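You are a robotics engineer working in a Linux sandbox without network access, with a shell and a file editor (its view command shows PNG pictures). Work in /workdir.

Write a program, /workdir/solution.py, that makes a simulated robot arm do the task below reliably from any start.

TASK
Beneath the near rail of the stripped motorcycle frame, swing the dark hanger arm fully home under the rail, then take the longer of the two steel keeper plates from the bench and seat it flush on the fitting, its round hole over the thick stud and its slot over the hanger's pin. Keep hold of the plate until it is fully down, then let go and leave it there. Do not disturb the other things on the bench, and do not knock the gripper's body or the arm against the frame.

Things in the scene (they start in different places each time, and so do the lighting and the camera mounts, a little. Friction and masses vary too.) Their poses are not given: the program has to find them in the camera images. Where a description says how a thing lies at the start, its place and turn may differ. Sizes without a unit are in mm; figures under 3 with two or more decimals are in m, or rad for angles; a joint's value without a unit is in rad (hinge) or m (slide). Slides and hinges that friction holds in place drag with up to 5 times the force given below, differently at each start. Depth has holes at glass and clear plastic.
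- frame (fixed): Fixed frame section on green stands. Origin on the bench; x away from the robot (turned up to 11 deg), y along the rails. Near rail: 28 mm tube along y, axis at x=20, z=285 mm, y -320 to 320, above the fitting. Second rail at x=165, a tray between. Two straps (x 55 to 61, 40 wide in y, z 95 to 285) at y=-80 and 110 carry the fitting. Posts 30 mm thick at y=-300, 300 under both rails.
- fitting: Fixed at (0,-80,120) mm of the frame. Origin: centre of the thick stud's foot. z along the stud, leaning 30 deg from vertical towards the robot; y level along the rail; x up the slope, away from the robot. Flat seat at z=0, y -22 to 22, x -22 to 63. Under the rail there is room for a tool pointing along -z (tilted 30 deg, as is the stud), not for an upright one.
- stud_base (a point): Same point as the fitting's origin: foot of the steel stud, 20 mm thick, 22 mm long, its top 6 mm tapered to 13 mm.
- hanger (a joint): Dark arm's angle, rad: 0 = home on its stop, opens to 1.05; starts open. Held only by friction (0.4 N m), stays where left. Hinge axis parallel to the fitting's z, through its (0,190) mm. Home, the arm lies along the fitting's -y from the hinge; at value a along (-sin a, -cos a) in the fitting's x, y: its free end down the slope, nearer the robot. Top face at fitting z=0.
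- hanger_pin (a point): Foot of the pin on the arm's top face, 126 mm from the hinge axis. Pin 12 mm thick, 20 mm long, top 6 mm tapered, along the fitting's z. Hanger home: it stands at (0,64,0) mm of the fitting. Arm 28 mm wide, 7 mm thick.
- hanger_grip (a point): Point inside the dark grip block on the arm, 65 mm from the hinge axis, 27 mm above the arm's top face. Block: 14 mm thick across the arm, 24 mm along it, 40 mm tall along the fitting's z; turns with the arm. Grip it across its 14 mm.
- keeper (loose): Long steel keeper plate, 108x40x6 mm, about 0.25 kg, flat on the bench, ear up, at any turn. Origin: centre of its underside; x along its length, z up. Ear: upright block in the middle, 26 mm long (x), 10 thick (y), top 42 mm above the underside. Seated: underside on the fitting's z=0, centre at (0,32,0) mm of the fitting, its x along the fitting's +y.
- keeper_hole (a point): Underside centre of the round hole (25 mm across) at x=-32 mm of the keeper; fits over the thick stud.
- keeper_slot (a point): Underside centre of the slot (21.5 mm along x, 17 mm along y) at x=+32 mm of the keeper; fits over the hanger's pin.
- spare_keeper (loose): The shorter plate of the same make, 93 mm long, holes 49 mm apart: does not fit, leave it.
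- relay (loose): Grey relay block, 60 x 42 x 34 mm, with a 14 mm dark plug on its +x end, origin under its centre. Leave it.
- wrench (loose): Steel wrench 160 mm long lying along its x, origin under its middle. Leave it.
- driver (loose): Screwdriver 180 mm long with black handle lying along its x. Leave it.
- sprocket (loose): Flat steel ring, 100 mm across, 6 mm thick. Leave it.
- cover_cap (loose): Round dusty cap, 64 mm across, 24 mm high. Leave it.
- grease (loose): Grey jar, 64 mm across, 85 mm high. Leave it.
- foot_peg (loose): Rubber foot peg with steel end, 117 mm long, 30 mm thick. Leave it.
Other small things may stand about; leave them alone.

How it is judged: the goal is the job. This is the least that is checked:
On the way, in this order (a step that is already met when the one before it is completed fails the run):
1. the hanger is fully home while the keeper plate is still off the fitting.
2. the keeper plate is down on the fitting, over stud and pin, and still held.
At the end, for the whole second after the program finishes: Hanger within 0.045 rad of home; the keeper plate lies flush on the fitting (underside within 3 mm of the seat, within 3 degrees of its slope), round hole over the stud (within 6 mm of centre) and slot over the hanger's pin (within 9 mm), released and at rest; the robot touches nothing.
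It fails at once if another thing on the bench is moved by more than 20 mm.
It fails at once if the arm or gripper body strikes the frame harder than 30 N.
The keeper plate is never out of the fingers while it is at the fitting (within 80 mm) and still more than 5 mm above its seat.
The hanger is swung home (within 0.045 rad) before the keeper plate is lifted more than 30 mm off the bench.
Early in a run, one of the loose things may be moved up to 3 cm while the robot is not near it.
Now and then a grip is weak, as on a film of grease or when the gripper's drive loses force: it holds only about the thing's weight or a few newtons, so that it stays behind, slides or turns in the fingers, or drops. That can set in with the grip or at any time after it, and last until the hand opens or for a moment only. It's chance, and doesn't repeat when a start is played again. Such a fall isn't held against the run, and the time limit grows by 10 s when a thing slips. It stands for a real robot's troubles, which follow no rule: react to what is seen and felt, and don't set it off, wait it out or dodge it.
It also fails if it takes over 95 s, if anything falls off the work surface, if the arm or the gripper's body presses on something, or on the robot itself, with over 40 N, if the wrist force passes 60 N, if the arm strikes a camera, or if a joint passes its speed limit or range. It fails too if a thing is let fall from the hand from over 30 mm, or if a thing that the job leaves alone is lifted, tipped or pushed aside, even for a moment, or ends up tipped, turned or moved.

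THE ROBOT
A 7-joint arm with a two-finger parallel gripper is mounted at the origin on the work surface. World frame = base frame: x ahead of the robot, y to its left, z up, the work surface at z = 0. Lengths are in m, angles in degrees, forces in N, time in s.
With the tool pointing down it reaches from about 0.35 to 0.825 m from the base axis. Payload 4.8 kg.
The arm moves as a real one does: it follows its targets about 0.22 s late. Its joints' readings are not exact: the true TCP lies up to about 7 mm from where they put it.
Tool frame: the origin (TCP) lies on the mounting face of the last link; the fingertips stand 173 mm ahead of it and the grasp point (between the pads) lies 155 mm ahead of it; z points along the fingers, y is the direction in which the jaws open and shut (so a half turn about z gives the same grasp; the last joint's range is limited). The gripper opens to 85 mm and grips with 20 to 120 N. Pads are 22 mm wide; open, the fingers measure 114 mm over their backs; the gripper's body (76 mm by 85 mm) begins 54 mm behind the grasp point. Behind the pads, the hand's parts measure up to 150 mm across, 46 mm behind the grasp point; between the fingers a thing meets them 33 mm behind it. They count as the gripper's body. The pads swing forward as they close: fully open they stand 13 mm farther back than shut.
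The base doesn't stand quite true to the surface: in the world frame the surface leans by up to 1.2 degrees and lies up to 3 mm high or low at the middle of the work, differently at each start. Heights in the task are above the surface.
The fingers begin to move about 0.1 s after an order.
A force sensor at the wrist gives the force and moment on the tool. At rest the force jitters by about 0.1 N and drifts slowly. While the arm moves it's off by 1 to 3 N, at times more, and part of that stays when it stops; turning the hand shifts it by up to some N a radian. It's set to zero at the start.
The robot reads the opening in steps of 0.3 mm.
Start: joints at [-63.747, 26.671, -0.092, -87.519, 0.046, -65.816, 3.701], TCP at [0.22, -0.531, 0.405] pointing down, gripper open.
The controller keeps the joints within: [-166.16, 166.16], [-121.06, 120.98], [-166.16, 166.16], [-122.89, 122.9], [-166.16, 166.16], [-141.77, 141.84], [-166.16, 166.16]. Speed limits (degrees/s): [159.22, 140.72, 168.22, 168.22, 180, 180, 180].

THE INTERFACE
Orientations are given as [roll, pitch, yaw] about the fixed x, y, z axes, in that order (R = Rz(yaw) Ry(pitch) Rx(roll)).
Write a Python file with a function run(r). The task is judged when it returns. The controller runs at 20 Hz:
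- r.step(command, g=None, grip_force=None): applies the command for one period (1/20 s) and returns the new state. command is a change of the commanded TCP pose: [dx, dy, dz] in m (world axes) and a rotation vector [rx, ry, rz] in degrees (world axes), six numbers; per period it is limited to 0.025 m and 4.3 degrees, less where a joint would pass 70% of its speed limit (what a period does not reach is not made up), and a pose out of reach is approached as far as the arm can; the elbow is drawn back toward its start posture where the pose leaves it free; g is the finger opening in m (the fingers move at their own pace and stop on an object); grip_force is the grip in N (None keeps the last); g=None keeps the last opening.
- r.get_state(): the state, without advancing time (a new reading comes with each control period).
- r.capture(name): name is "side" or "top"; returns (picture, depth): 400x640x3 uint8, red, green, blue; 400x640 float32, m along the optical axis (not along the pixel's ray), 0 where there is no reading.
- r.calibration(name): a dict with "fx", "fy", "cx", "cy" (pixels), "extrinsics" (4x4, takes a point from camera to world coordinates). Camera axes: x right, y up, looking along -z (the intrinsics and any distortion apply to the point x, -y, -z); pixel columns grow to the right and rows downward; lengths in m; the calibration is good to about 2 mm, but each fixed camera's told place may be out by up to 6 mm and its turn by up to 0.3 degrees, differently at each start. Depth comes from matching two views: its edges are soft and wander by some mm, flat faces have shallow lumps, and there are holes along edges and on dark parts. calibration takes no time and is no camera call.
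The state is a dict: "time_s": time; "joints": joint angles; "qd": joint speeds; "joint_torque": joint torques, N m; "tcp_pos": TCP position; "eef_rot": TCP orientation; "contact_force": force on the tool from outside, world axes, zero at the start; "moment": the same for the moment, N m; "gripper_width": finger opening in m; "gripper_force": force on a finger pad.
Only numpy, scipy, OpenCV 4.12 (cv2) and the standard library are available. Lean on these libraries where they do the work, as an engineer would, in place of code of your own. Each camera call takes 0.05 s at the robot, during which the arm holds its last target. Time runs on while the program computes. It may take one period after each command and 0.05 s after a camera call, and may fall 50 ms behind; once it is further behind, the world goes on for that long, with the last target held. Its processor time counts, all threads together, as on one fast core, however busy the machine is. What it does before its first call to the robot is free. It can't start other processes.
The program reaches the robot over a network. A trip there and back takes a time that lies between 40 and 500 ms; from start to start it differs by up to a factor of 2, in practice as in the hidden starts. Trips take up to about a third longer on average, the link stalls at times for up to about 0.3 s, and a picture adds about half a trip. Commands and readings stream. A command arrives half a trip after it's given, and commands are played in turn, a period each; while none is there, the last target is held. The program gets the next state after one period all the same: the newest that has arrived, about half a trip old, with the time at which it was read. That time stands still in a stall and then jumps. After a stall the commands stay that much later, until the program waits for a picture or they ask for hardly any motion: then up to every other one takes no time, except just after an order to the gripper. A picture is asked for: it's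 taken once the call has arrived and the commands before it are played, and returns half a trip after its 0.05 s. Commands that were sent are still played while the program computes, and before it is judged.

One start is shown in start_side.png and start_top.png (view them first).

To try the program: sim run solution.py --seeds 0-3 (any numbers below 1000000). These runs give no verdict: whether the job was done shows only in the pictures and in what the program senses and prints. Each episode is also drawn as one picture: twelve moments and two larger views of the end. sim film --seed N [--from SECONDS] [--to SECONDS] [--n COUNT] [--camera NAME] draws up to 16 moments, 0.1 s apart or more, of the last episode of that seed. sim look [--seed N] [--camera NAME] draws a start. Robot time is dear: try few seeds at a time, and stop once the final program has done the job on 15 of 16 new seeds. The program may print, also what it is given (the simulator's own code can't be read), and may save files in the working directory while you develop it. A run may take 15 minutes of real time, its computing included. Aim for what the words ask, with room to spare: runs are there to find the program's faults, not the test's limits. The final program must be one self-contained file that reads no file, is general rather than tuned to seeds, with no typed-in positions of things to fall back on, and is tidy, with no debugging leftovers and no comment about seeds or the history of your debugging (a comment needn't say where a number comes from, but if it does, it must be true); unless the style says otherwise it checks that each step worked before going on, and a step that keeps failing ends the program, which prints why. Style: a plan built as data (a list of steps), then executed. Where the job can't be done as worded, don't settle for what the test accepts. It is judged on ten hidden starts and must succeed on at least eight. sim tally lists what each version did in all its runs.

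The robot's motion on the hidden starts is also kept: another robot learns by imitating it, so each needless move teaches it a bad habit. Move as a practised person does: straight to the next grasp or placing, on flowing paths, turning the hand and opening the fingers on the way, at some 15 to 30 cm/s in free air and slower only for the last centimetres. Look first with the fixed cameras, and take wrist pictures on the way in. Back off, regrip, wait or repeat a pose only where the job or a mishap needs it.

View /workdir/start_side.png

View /workdir/start_top.png

```bash
cd /workdir; ls -la; sim --help; nproc; python3 -V; python3 -c "import matplotlib"
```

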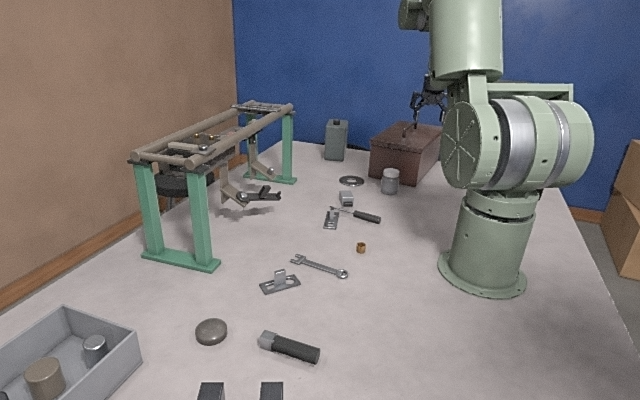

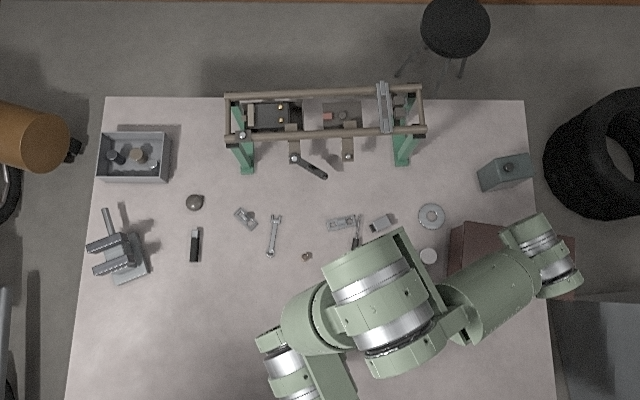

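```text
total 744
drwxr-xr-x  3 agent agent   4096 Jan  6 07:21 .
drwxr-xr-x 23 root  root    4096 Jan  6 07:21 ..
drwxr-xr-x  2 agent agent   4096 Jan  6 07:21 pics
-rw-r--r--  1 agent agent 371097 Jan  1  1970 start_side.png
-rw-r--r--  1 agent agent 373555 Jan  1  1970 start_top.png
usage: sim [-h] {run,look,film,tally} ...

positional arguments:
  {run,look,film,tally}

options:
  -h, --help            show this help message and exit
4
Python 3.13.15
Traceback (most recent call last):
  File "<string>", line 1, in <module>
    import matplotlib
ModuleNotFoundError: No module named 'matplotlib'
```

```bash
cd /workdir; for c in run look film tally; do sim $c --help; done; ls pics; sim tally; python3 -c "import scipy,cv2,numpy;print(scipy.__version__,cv2.__version__,numpy.__version__)"
```

```text
usage: sim run [-h] [--seeds SEEDS] [--film] program

positional arguments:
  program

options:
  -h, --help     show this help message and exit
  --seeds SEEDS
  --film
usage: sim look [-h] [--seed SEED] [--camera CAMERA]

options:
  -h, --help       show this help message and exit
  --seed SEED
  --camera CAMERA
usage: sim film [-h] [--seed SEED] [--from START] [--to STOP] [--n N]
                [--camera CAMERA]

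options:
  -h, --help       show this help message and exit
  --seed SEED
  --from START
  --to STOP
  --n N
  --camera CAMERA
usage: sim tally [-h] [program]

positional arguments:
  program

options:
  -h, --help  show this help message and exit
no runs yet
1.16.1 4.12.0 2.3.5
```

```bash
cd /workdir; mkdir -p data; cat > grab.py <<'E'
import numpy as np, pickle, time, os
def run(r):
    d={'state':r.get_state()}
    print(d['state'])
    for n in ('top','side'):
        d[n+'_cal']=r.calibration(n)
        d[n]=[r.capture(n) for _ in range(3)]
        print(n,d[n+'_cal'], r.get_state()['time_s'])
    k=len(os.listdir('/workdir/data'))
    pickle.dump(d,open('/workdir/data/s_%d.pkl'%time.time_ns(),'wb'))
E
time sim run grab.py --seeds 0-1; ls data pics
```

```text
seed 0: ran (2.23 s)
  peaks (forces smoothed over 0.04 s; joint_speed as a share of its limit): {'wrist_N': 0.03, 'joint_speed': 0.0}
  printed:
    {'time_s': 0.0, 'joints': array([-6.37469276e+01,  2.67120431e+01, -8.73299885e-02, -8.75591307e+01,
            4.94250197e-02, -6.58160435e+01,  3.70148347e+00]), 'qd': array([-0.14924672, -0.06988469, -0.12914538, -0.00869091,  0.07446393,
            0.25144464,  0.01724044]), 'joint_torque': array([-5.88374836e-01, -9.58080782e+01, -4.57552185e+00,  3.83826892e+01,
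           -1.24430201e+00,  4.35219724e-02,  4.05217197e-02]), 'tcp_pos': array([ 0.21954283, -0.53119602,  0.40399607]), 'eef_rot': array([-1.79999836e+02,  8.73773095e-02, -6.75445550e+01]), 'contact_force': array([0., 0., 0.]), 'moment': array([-0.00164917, -0.00106674, -0.00248061]), 'gripper_force': 0.0, 'gripper_width': 0.08534}
    top {'fx': 382.0484138880077, 'fy': 382.0484138880077, 'cx': 317.3847274835088, 'cy': 203.11737667334242, 'extrinsics': array([[-0.02268495,  0.9771994 , -0.21110833,  0.21747143],
           [-0.999654  , -0.02498368, -0.00822771, -0.03692157],
           [-0.01331438,  0.21084865,  0.97742804,  1.4025544 ],
           [ 0.        ,  0.        ,  0.        ,  1.        ]])} 0.45
    side {'fx': 390.3579772471077, 'fy': 390.3579772471077, 'cx': 308.6263326622637, 'cy': 197.6119713822904, 'extrinsics': array([[-0.93516467,  0.1643374 , -0.31378378,  0.139493  ],
           [-0.35393836, -0.39863835,  0.84605857,  0.94830435],
           [ 0.01395282,  0.9022642 ,  0.43095781,  0.59309882],
           [ 0.        ,  0.        ,  0.        ,  1.        ]])} 0.9
seed 1: ran (2.25 s)
  peaks (forces smoothed over 0.04 s; joint_speed as a share of its limit): {'wrist_N': 0.03, 'joint_speed': 0.0}
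  printed:
    {'time_s': 0.0, 'joints': array([-6.37481149e+01,  2.67123004e+01, -8.80301256e-02, -8.75591551e+01,
            4.92732604e-02, -6.58157023e+01,  3.70125577e+00]), 'qd': array([-0.1274574 , -0.00973827,  0.16432677,  0.10750483,  0.08070252,
            0.15265438,  0.06919508]), 'joint_torque': array([ 9.77351714e-01, -9.61290483e+01, -3.96057099e+00,  3.83533805e+01,
           -1.14225788e+00,  5.12424596e-02,  3.98144119e-02]), 'tcp_pos': array([ 0.21952594, -0.53120314,  0.4039943 ]), 'eef_rot': array([ 1.79999715e+02,  8.72880790e-02, -6.75460783e+01]), 'contact_force': array([0., 0., 0.]), 'moment': array([ 0.00244789, -0.00560067,  0.00165701]), 'gripper_force': 0.0, 'gripper_width': 0.08534}
    top {'fx': 382.0484138880077, 'fy': 382.0484138880077, 'cx': 317.3847274835088, 'cy': 203.11737667334242, 'extrinsics': array([[-3.71731353e-02,  9.78725994e-01, -2.01776082e-01,
             2.23060458e-01],
           [-9.99277783e-01, -3.79982448e-02, -2.15990489e-04,
            -9.17514063e-03],
           [-7.87853248e-03,  2.01622327e-01,  9.79431655e-01,
             1.42552201e+00],
           [ 0.00000000e+00,  0.00000000e+00,  0.00000000e+00,
             1.00000000e+00]])} 0.4417
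    side {'fx': 390.3579772471077, 'fy': 390.3579772471077, 'cx': 308.6263326622637, 'cy': 197.6119713822904, 'extrinsics': array([[-0.94277117,  0.14130283, -0.30201992,  0.14873385],
           [-0.33341855, -0.40986905,  0.84902263,  0.96982848],
           [-0.00381931,  0.90113311,  0.43352571,  0.5985184 ],
           [ 0.        ,  0.        ,  0.        ,  1.        ]])} 0.9167
2 run
data:
s_1799220101877348008.pkl
s_1799220102037191046.pkl

pics:

real	0m9.379s
user	0m0.038s
sys	0m0.016s
```

```bash
cd /workdir; sed -i 's/^ *print.*$//' grab.py; sim run grab.py --seeds 2-11 | grep -c ran; cd data; i=0; for f in $(ls s_*|sort); do mv $f d$i.pkl; i=$((i+1)); done; cd ..; cat > v.py <<'E'
import pickle,numpy as np,cv2
D=[pickle.load(open(f'data/d{i}.pkl','rb')) for i in range(12)]
cv2.imwrite('pics/a.png',np.vstack([np.hstack([cv2.resize(D[3*j+i]['top'][0][0][60:300,140:480,::-1],None,fx=1.7,fy=1.7) for i in range(3)]) for j in range(4)]))
cv2.imwrite('pics/b.png',np.vstack([np.hstack([cv2.resize(D[3*j+i]['side'][0][0][90:360,100:450,::-1],None,fx=1.6,fy=1.6) for i in range(3)]) for j in range(4)]))
for d in D: print(d['top_cal']['extrinsics'][:3,3],d['side_cal']['extrinsics'][:3,3])
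E
python3 v.py
```

View /workdir/pics/a.png

View /workdir/pics/b.png

```text
10
[ 0.21747143 -0.03692157  1.4025544 ] [0.139493   0.94830435 0.59309882]
[ 0.22306046 -0.00917514  1.42552201] [0.14873385 0.96982848 0.5985184 ]
[ 0.20995582 -0.02315439  1.41135508] [0.12211264 0.95543005 0.61544002]
[ 0.20589306 -0.01356236  1.42487003] [0.13295292 0.96448431 0.62751258]
[ 0.21731608 -0.01880093  1.43073815] [0.16167798 0.94418898 0.61203665]
[ 0.19568306 -0.01877364  1.41928397] [0.10736406 0.97537412 0.57610478]
[ 0.18312059 -0.04296765  1.40333094] [0.11516849 0.94072765 0.61348284]
[2.41301037e-01 8.70537636e-05 1.41839076e+00] [0.15819945 0.95752846 0.61862561]
[ 0.25680427 -0.0298214   1.42031806] [0.14798006 0.95332492 0.60353724]
[ 2.29038106e-01 -1.23721055e-03  1.42856081e+00] [0.16047737 0.9756652  0.59891771]
[ 0.19533616 -0.0095034   1.42662931] [0.14125933 0.9568014  0.6103542 ]
[ 0.25578283 -0.03132741  1.4360573 ] [0.16487382 0.96894987 0.63203577]
```

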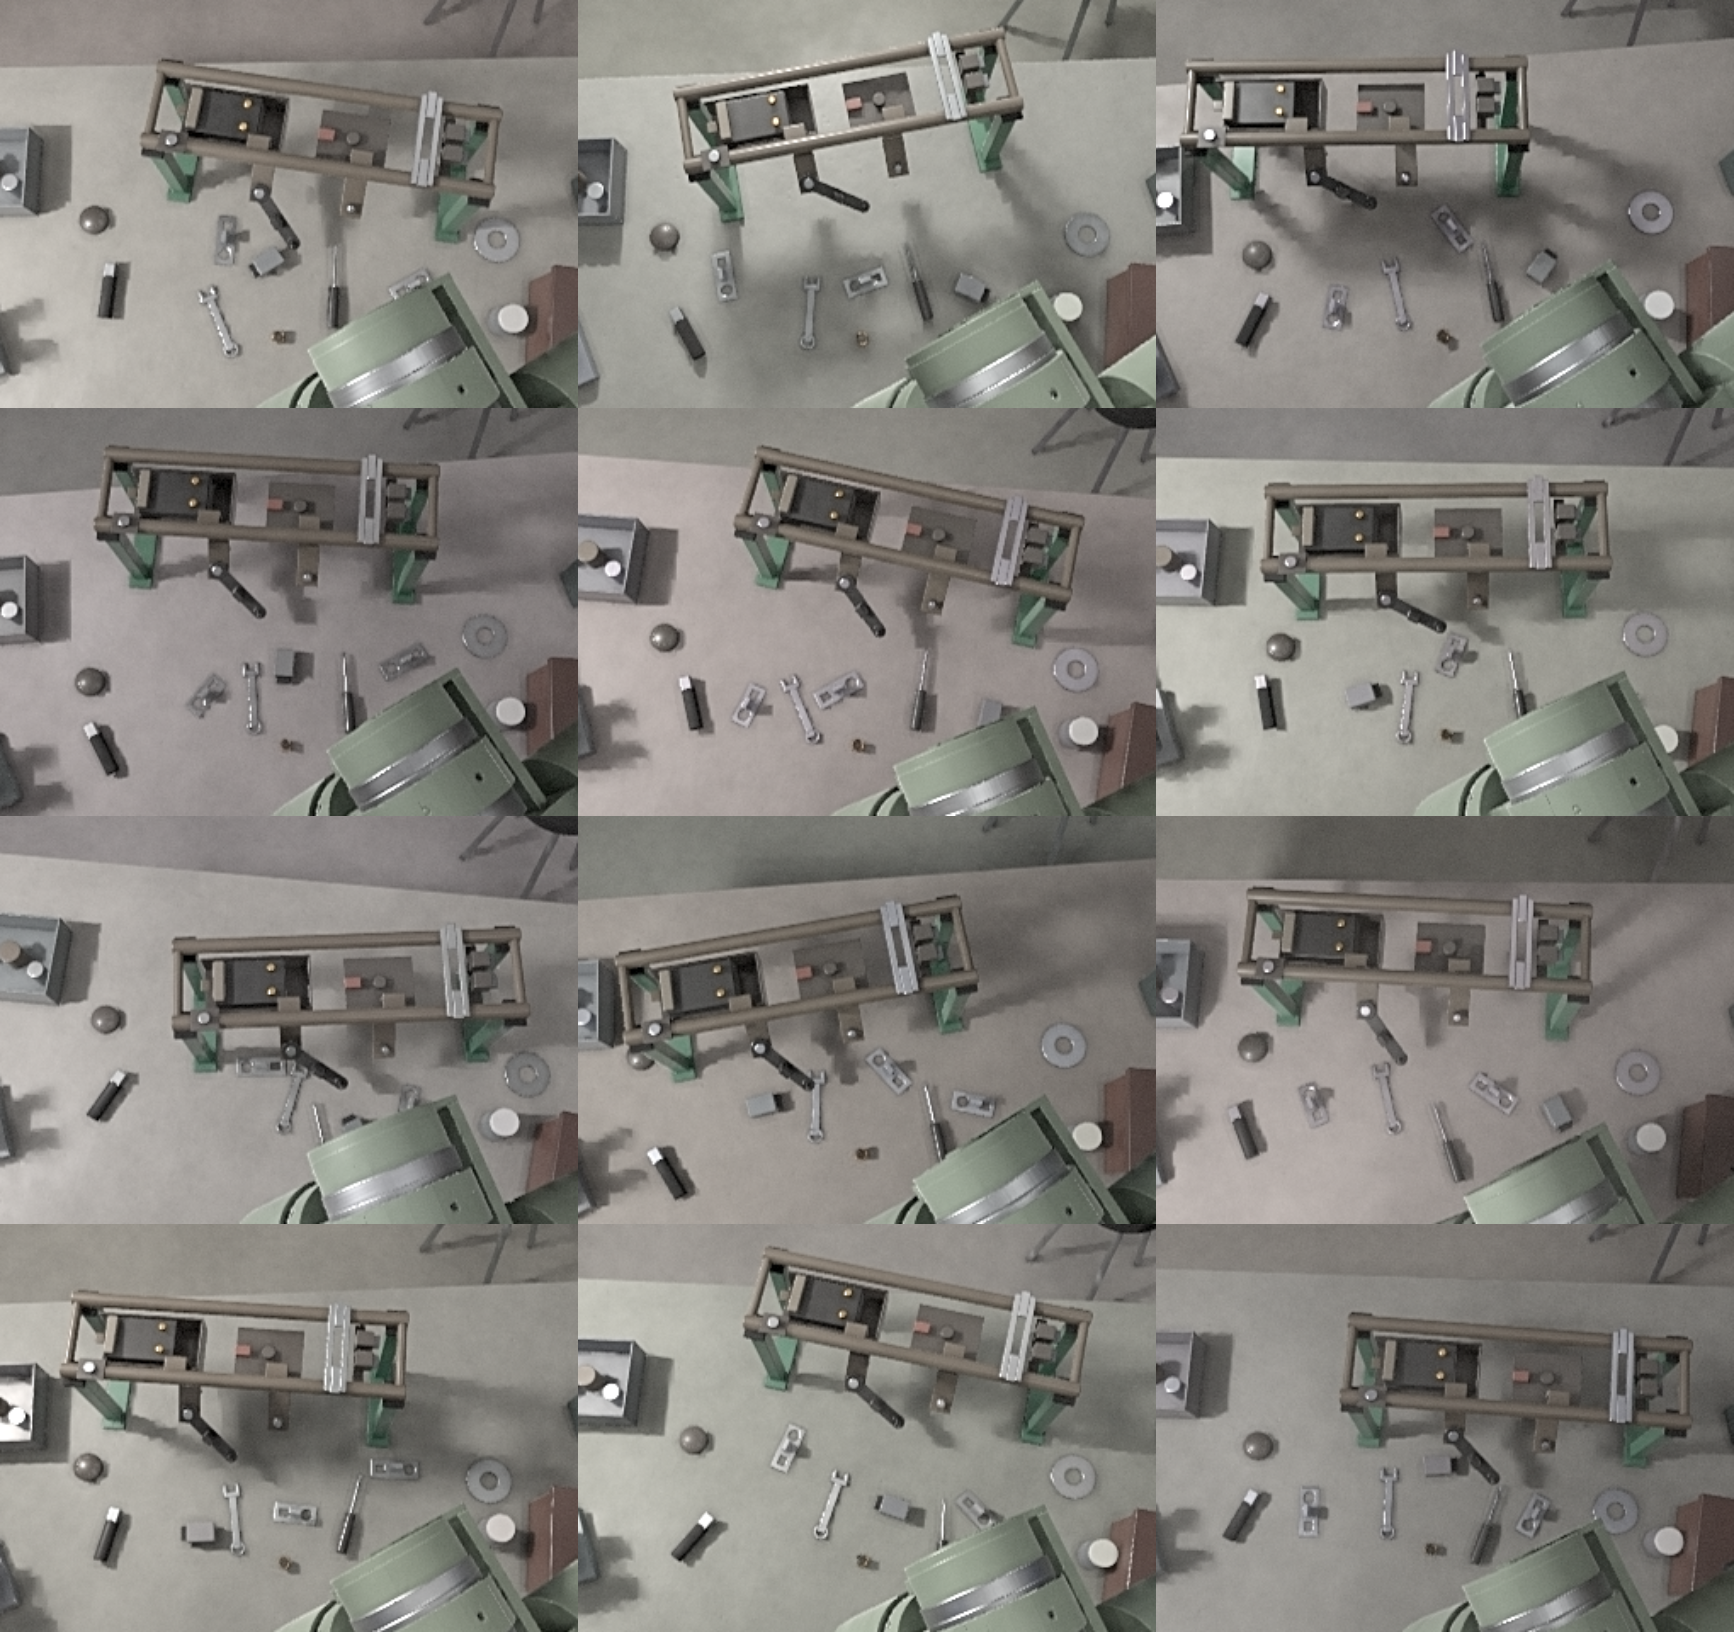

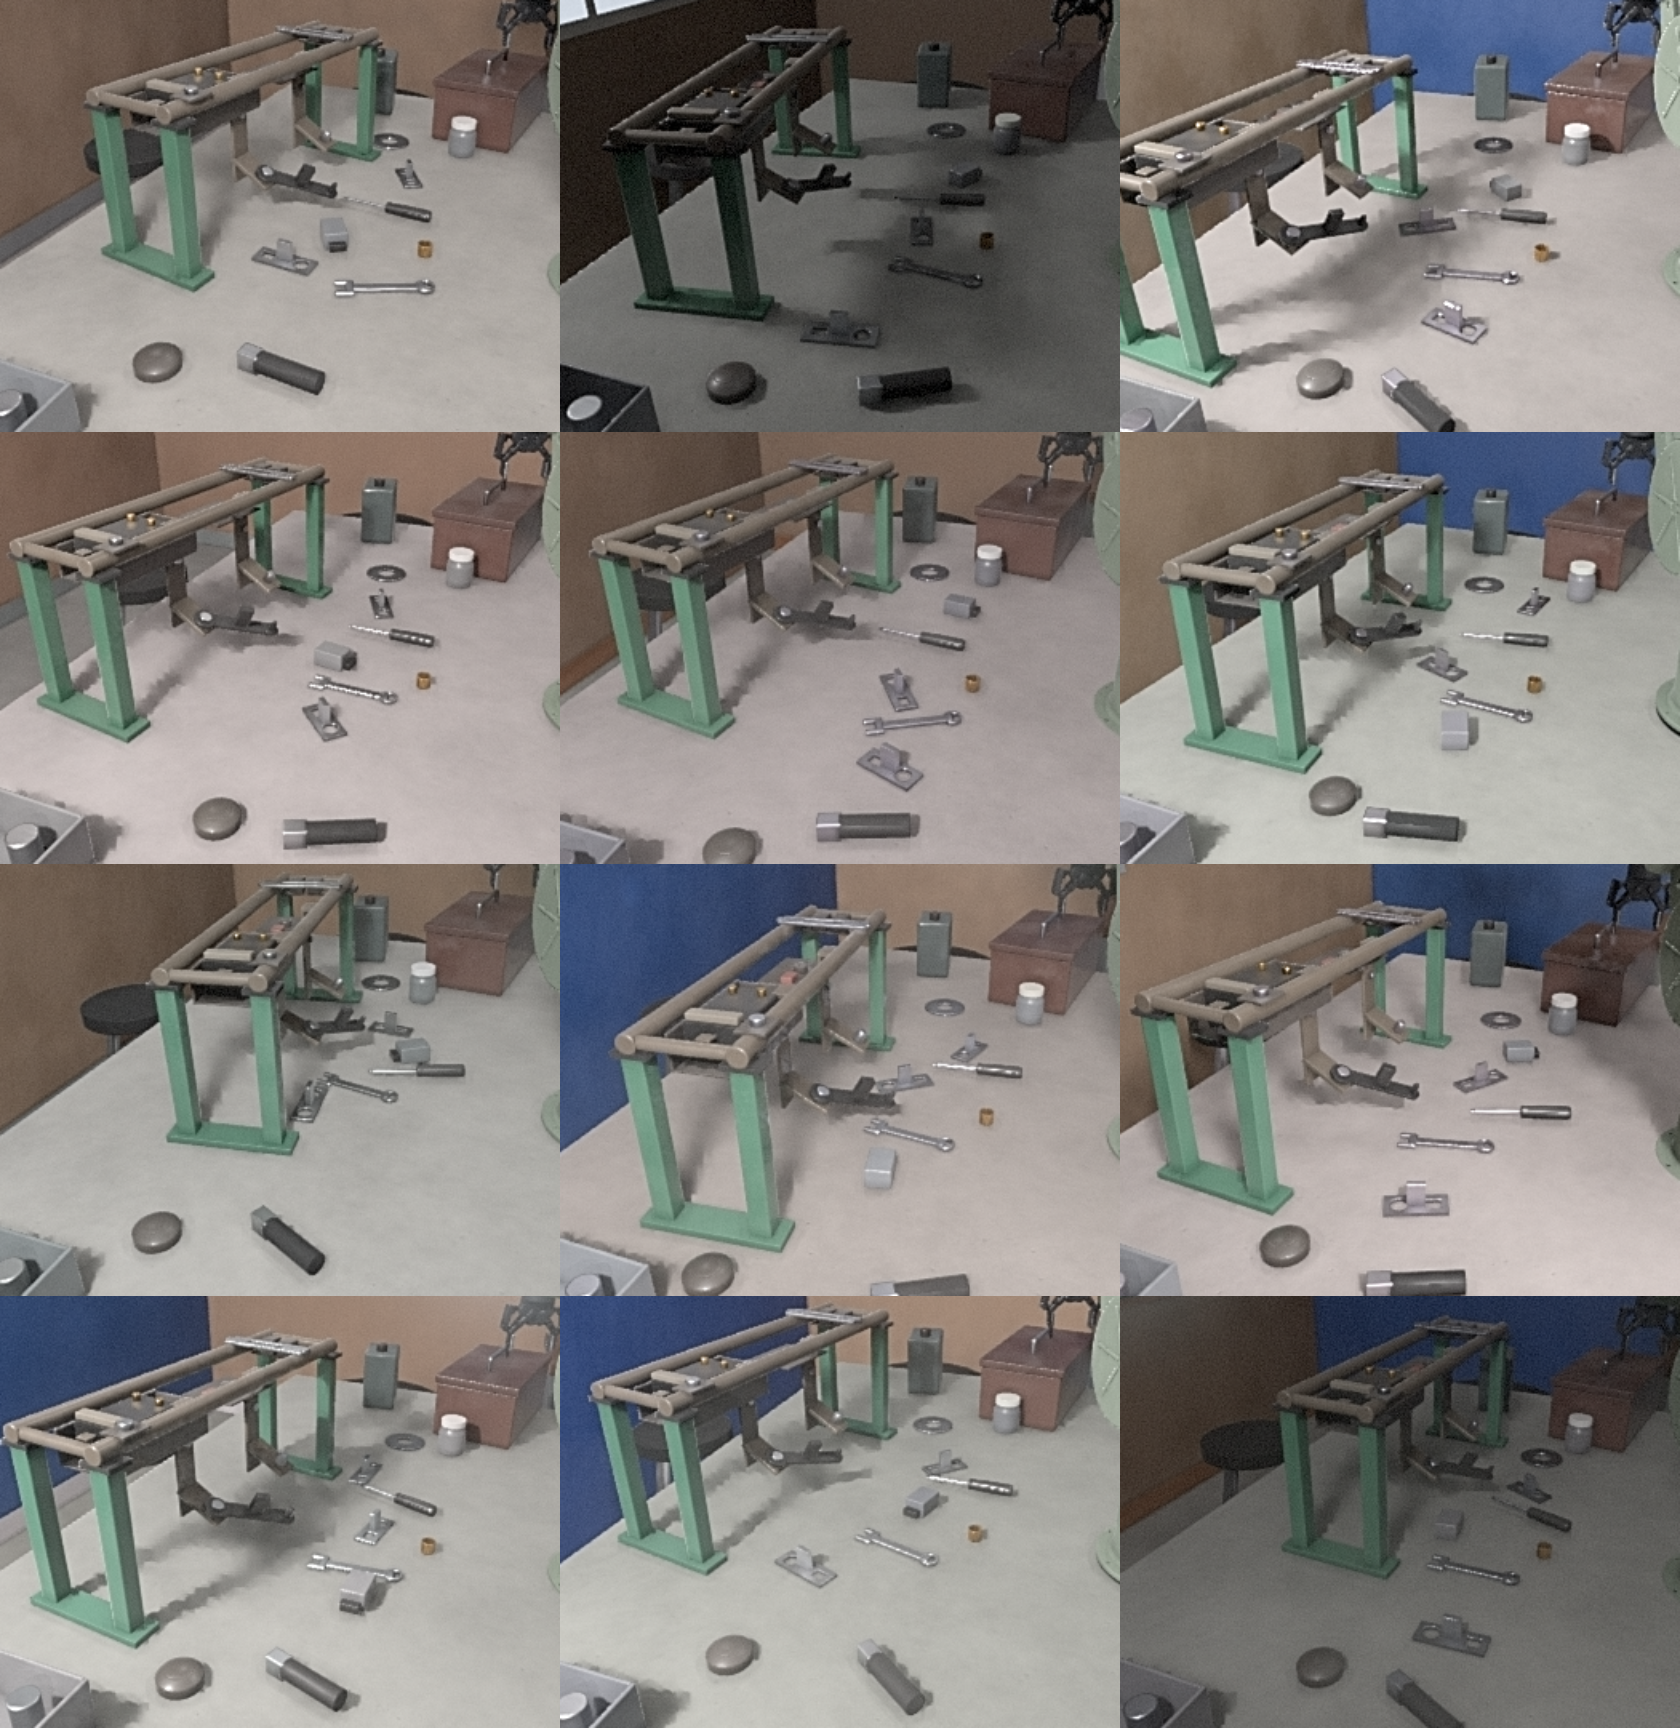

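```bash
cd /workdir; cat > u.py <<'E'
import pickle,numpy as np,cv2
np.set_printoptions(precision=4,suppress=True,linewidth=170)
def load(i): return pickle.load(open(f'data/d{i}.pkl','rb'))
def cloud(dep,c):
    v,u=np.mgrid[:400,:640]
    p=np.stack([(u-c['cx'])/c['fx']*dep,-(v-c['cy'])/c['fy']*dep,-dep],-1)
    E=c['extrinsics']; P=p@E[:3,:3].T+E[:3,3]; P[dep<=0]=np.nan
    return P
def cm(z,a,b):
    im=cv2.applyColorMap(np.clip(np.nan_to_num((z-a)/(b-a))*255,0,255).astype(np.uint8),cv2.COLORMAP_TURBO); im[np.isnan(z)]=0; return im
E
cat > v.py <<'E'
from u import *
rows=[]
for i in (1,3):
  d=load(i)
  for n,sl in (('top',np.s_[70:290,180:460]),('side',np.s_[100:320,110:390])):
    P=cloud(d[n][0][1],d[n+'_cal'])
    rows.append(np.hstack([cv2.resize(x[sl],None,fx=2.2,fy=2.2,interpolation=0) for x in (d[n][0][0][...,::-1],cm(P[...,2],-.015,.05),cm(P[...,2],0,.32))]))
    a=d[n][0][1];b=d[n][1][1];m=(a>0)&(b>0); print(np.percentile(abs(a-b)[sl][m[sl]],[50,90,99]), np.std(d[n][0][0].astype(float)-d[n][1][0]))
cv2.imwrite('pics/a.png',np.vstack(rows))
E
python3 v.py
```

View /workdir/pics/a.png

```text
[0.0034 0.0098 0.0242] 3.84141162668658
[0.0033 0.0133 0.0372] 7.086386071335819
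[0.0032 0.0096 0.0243] 4.459235681291246
[0.0034 0.0154 0.0461] 3.767652318717283
```

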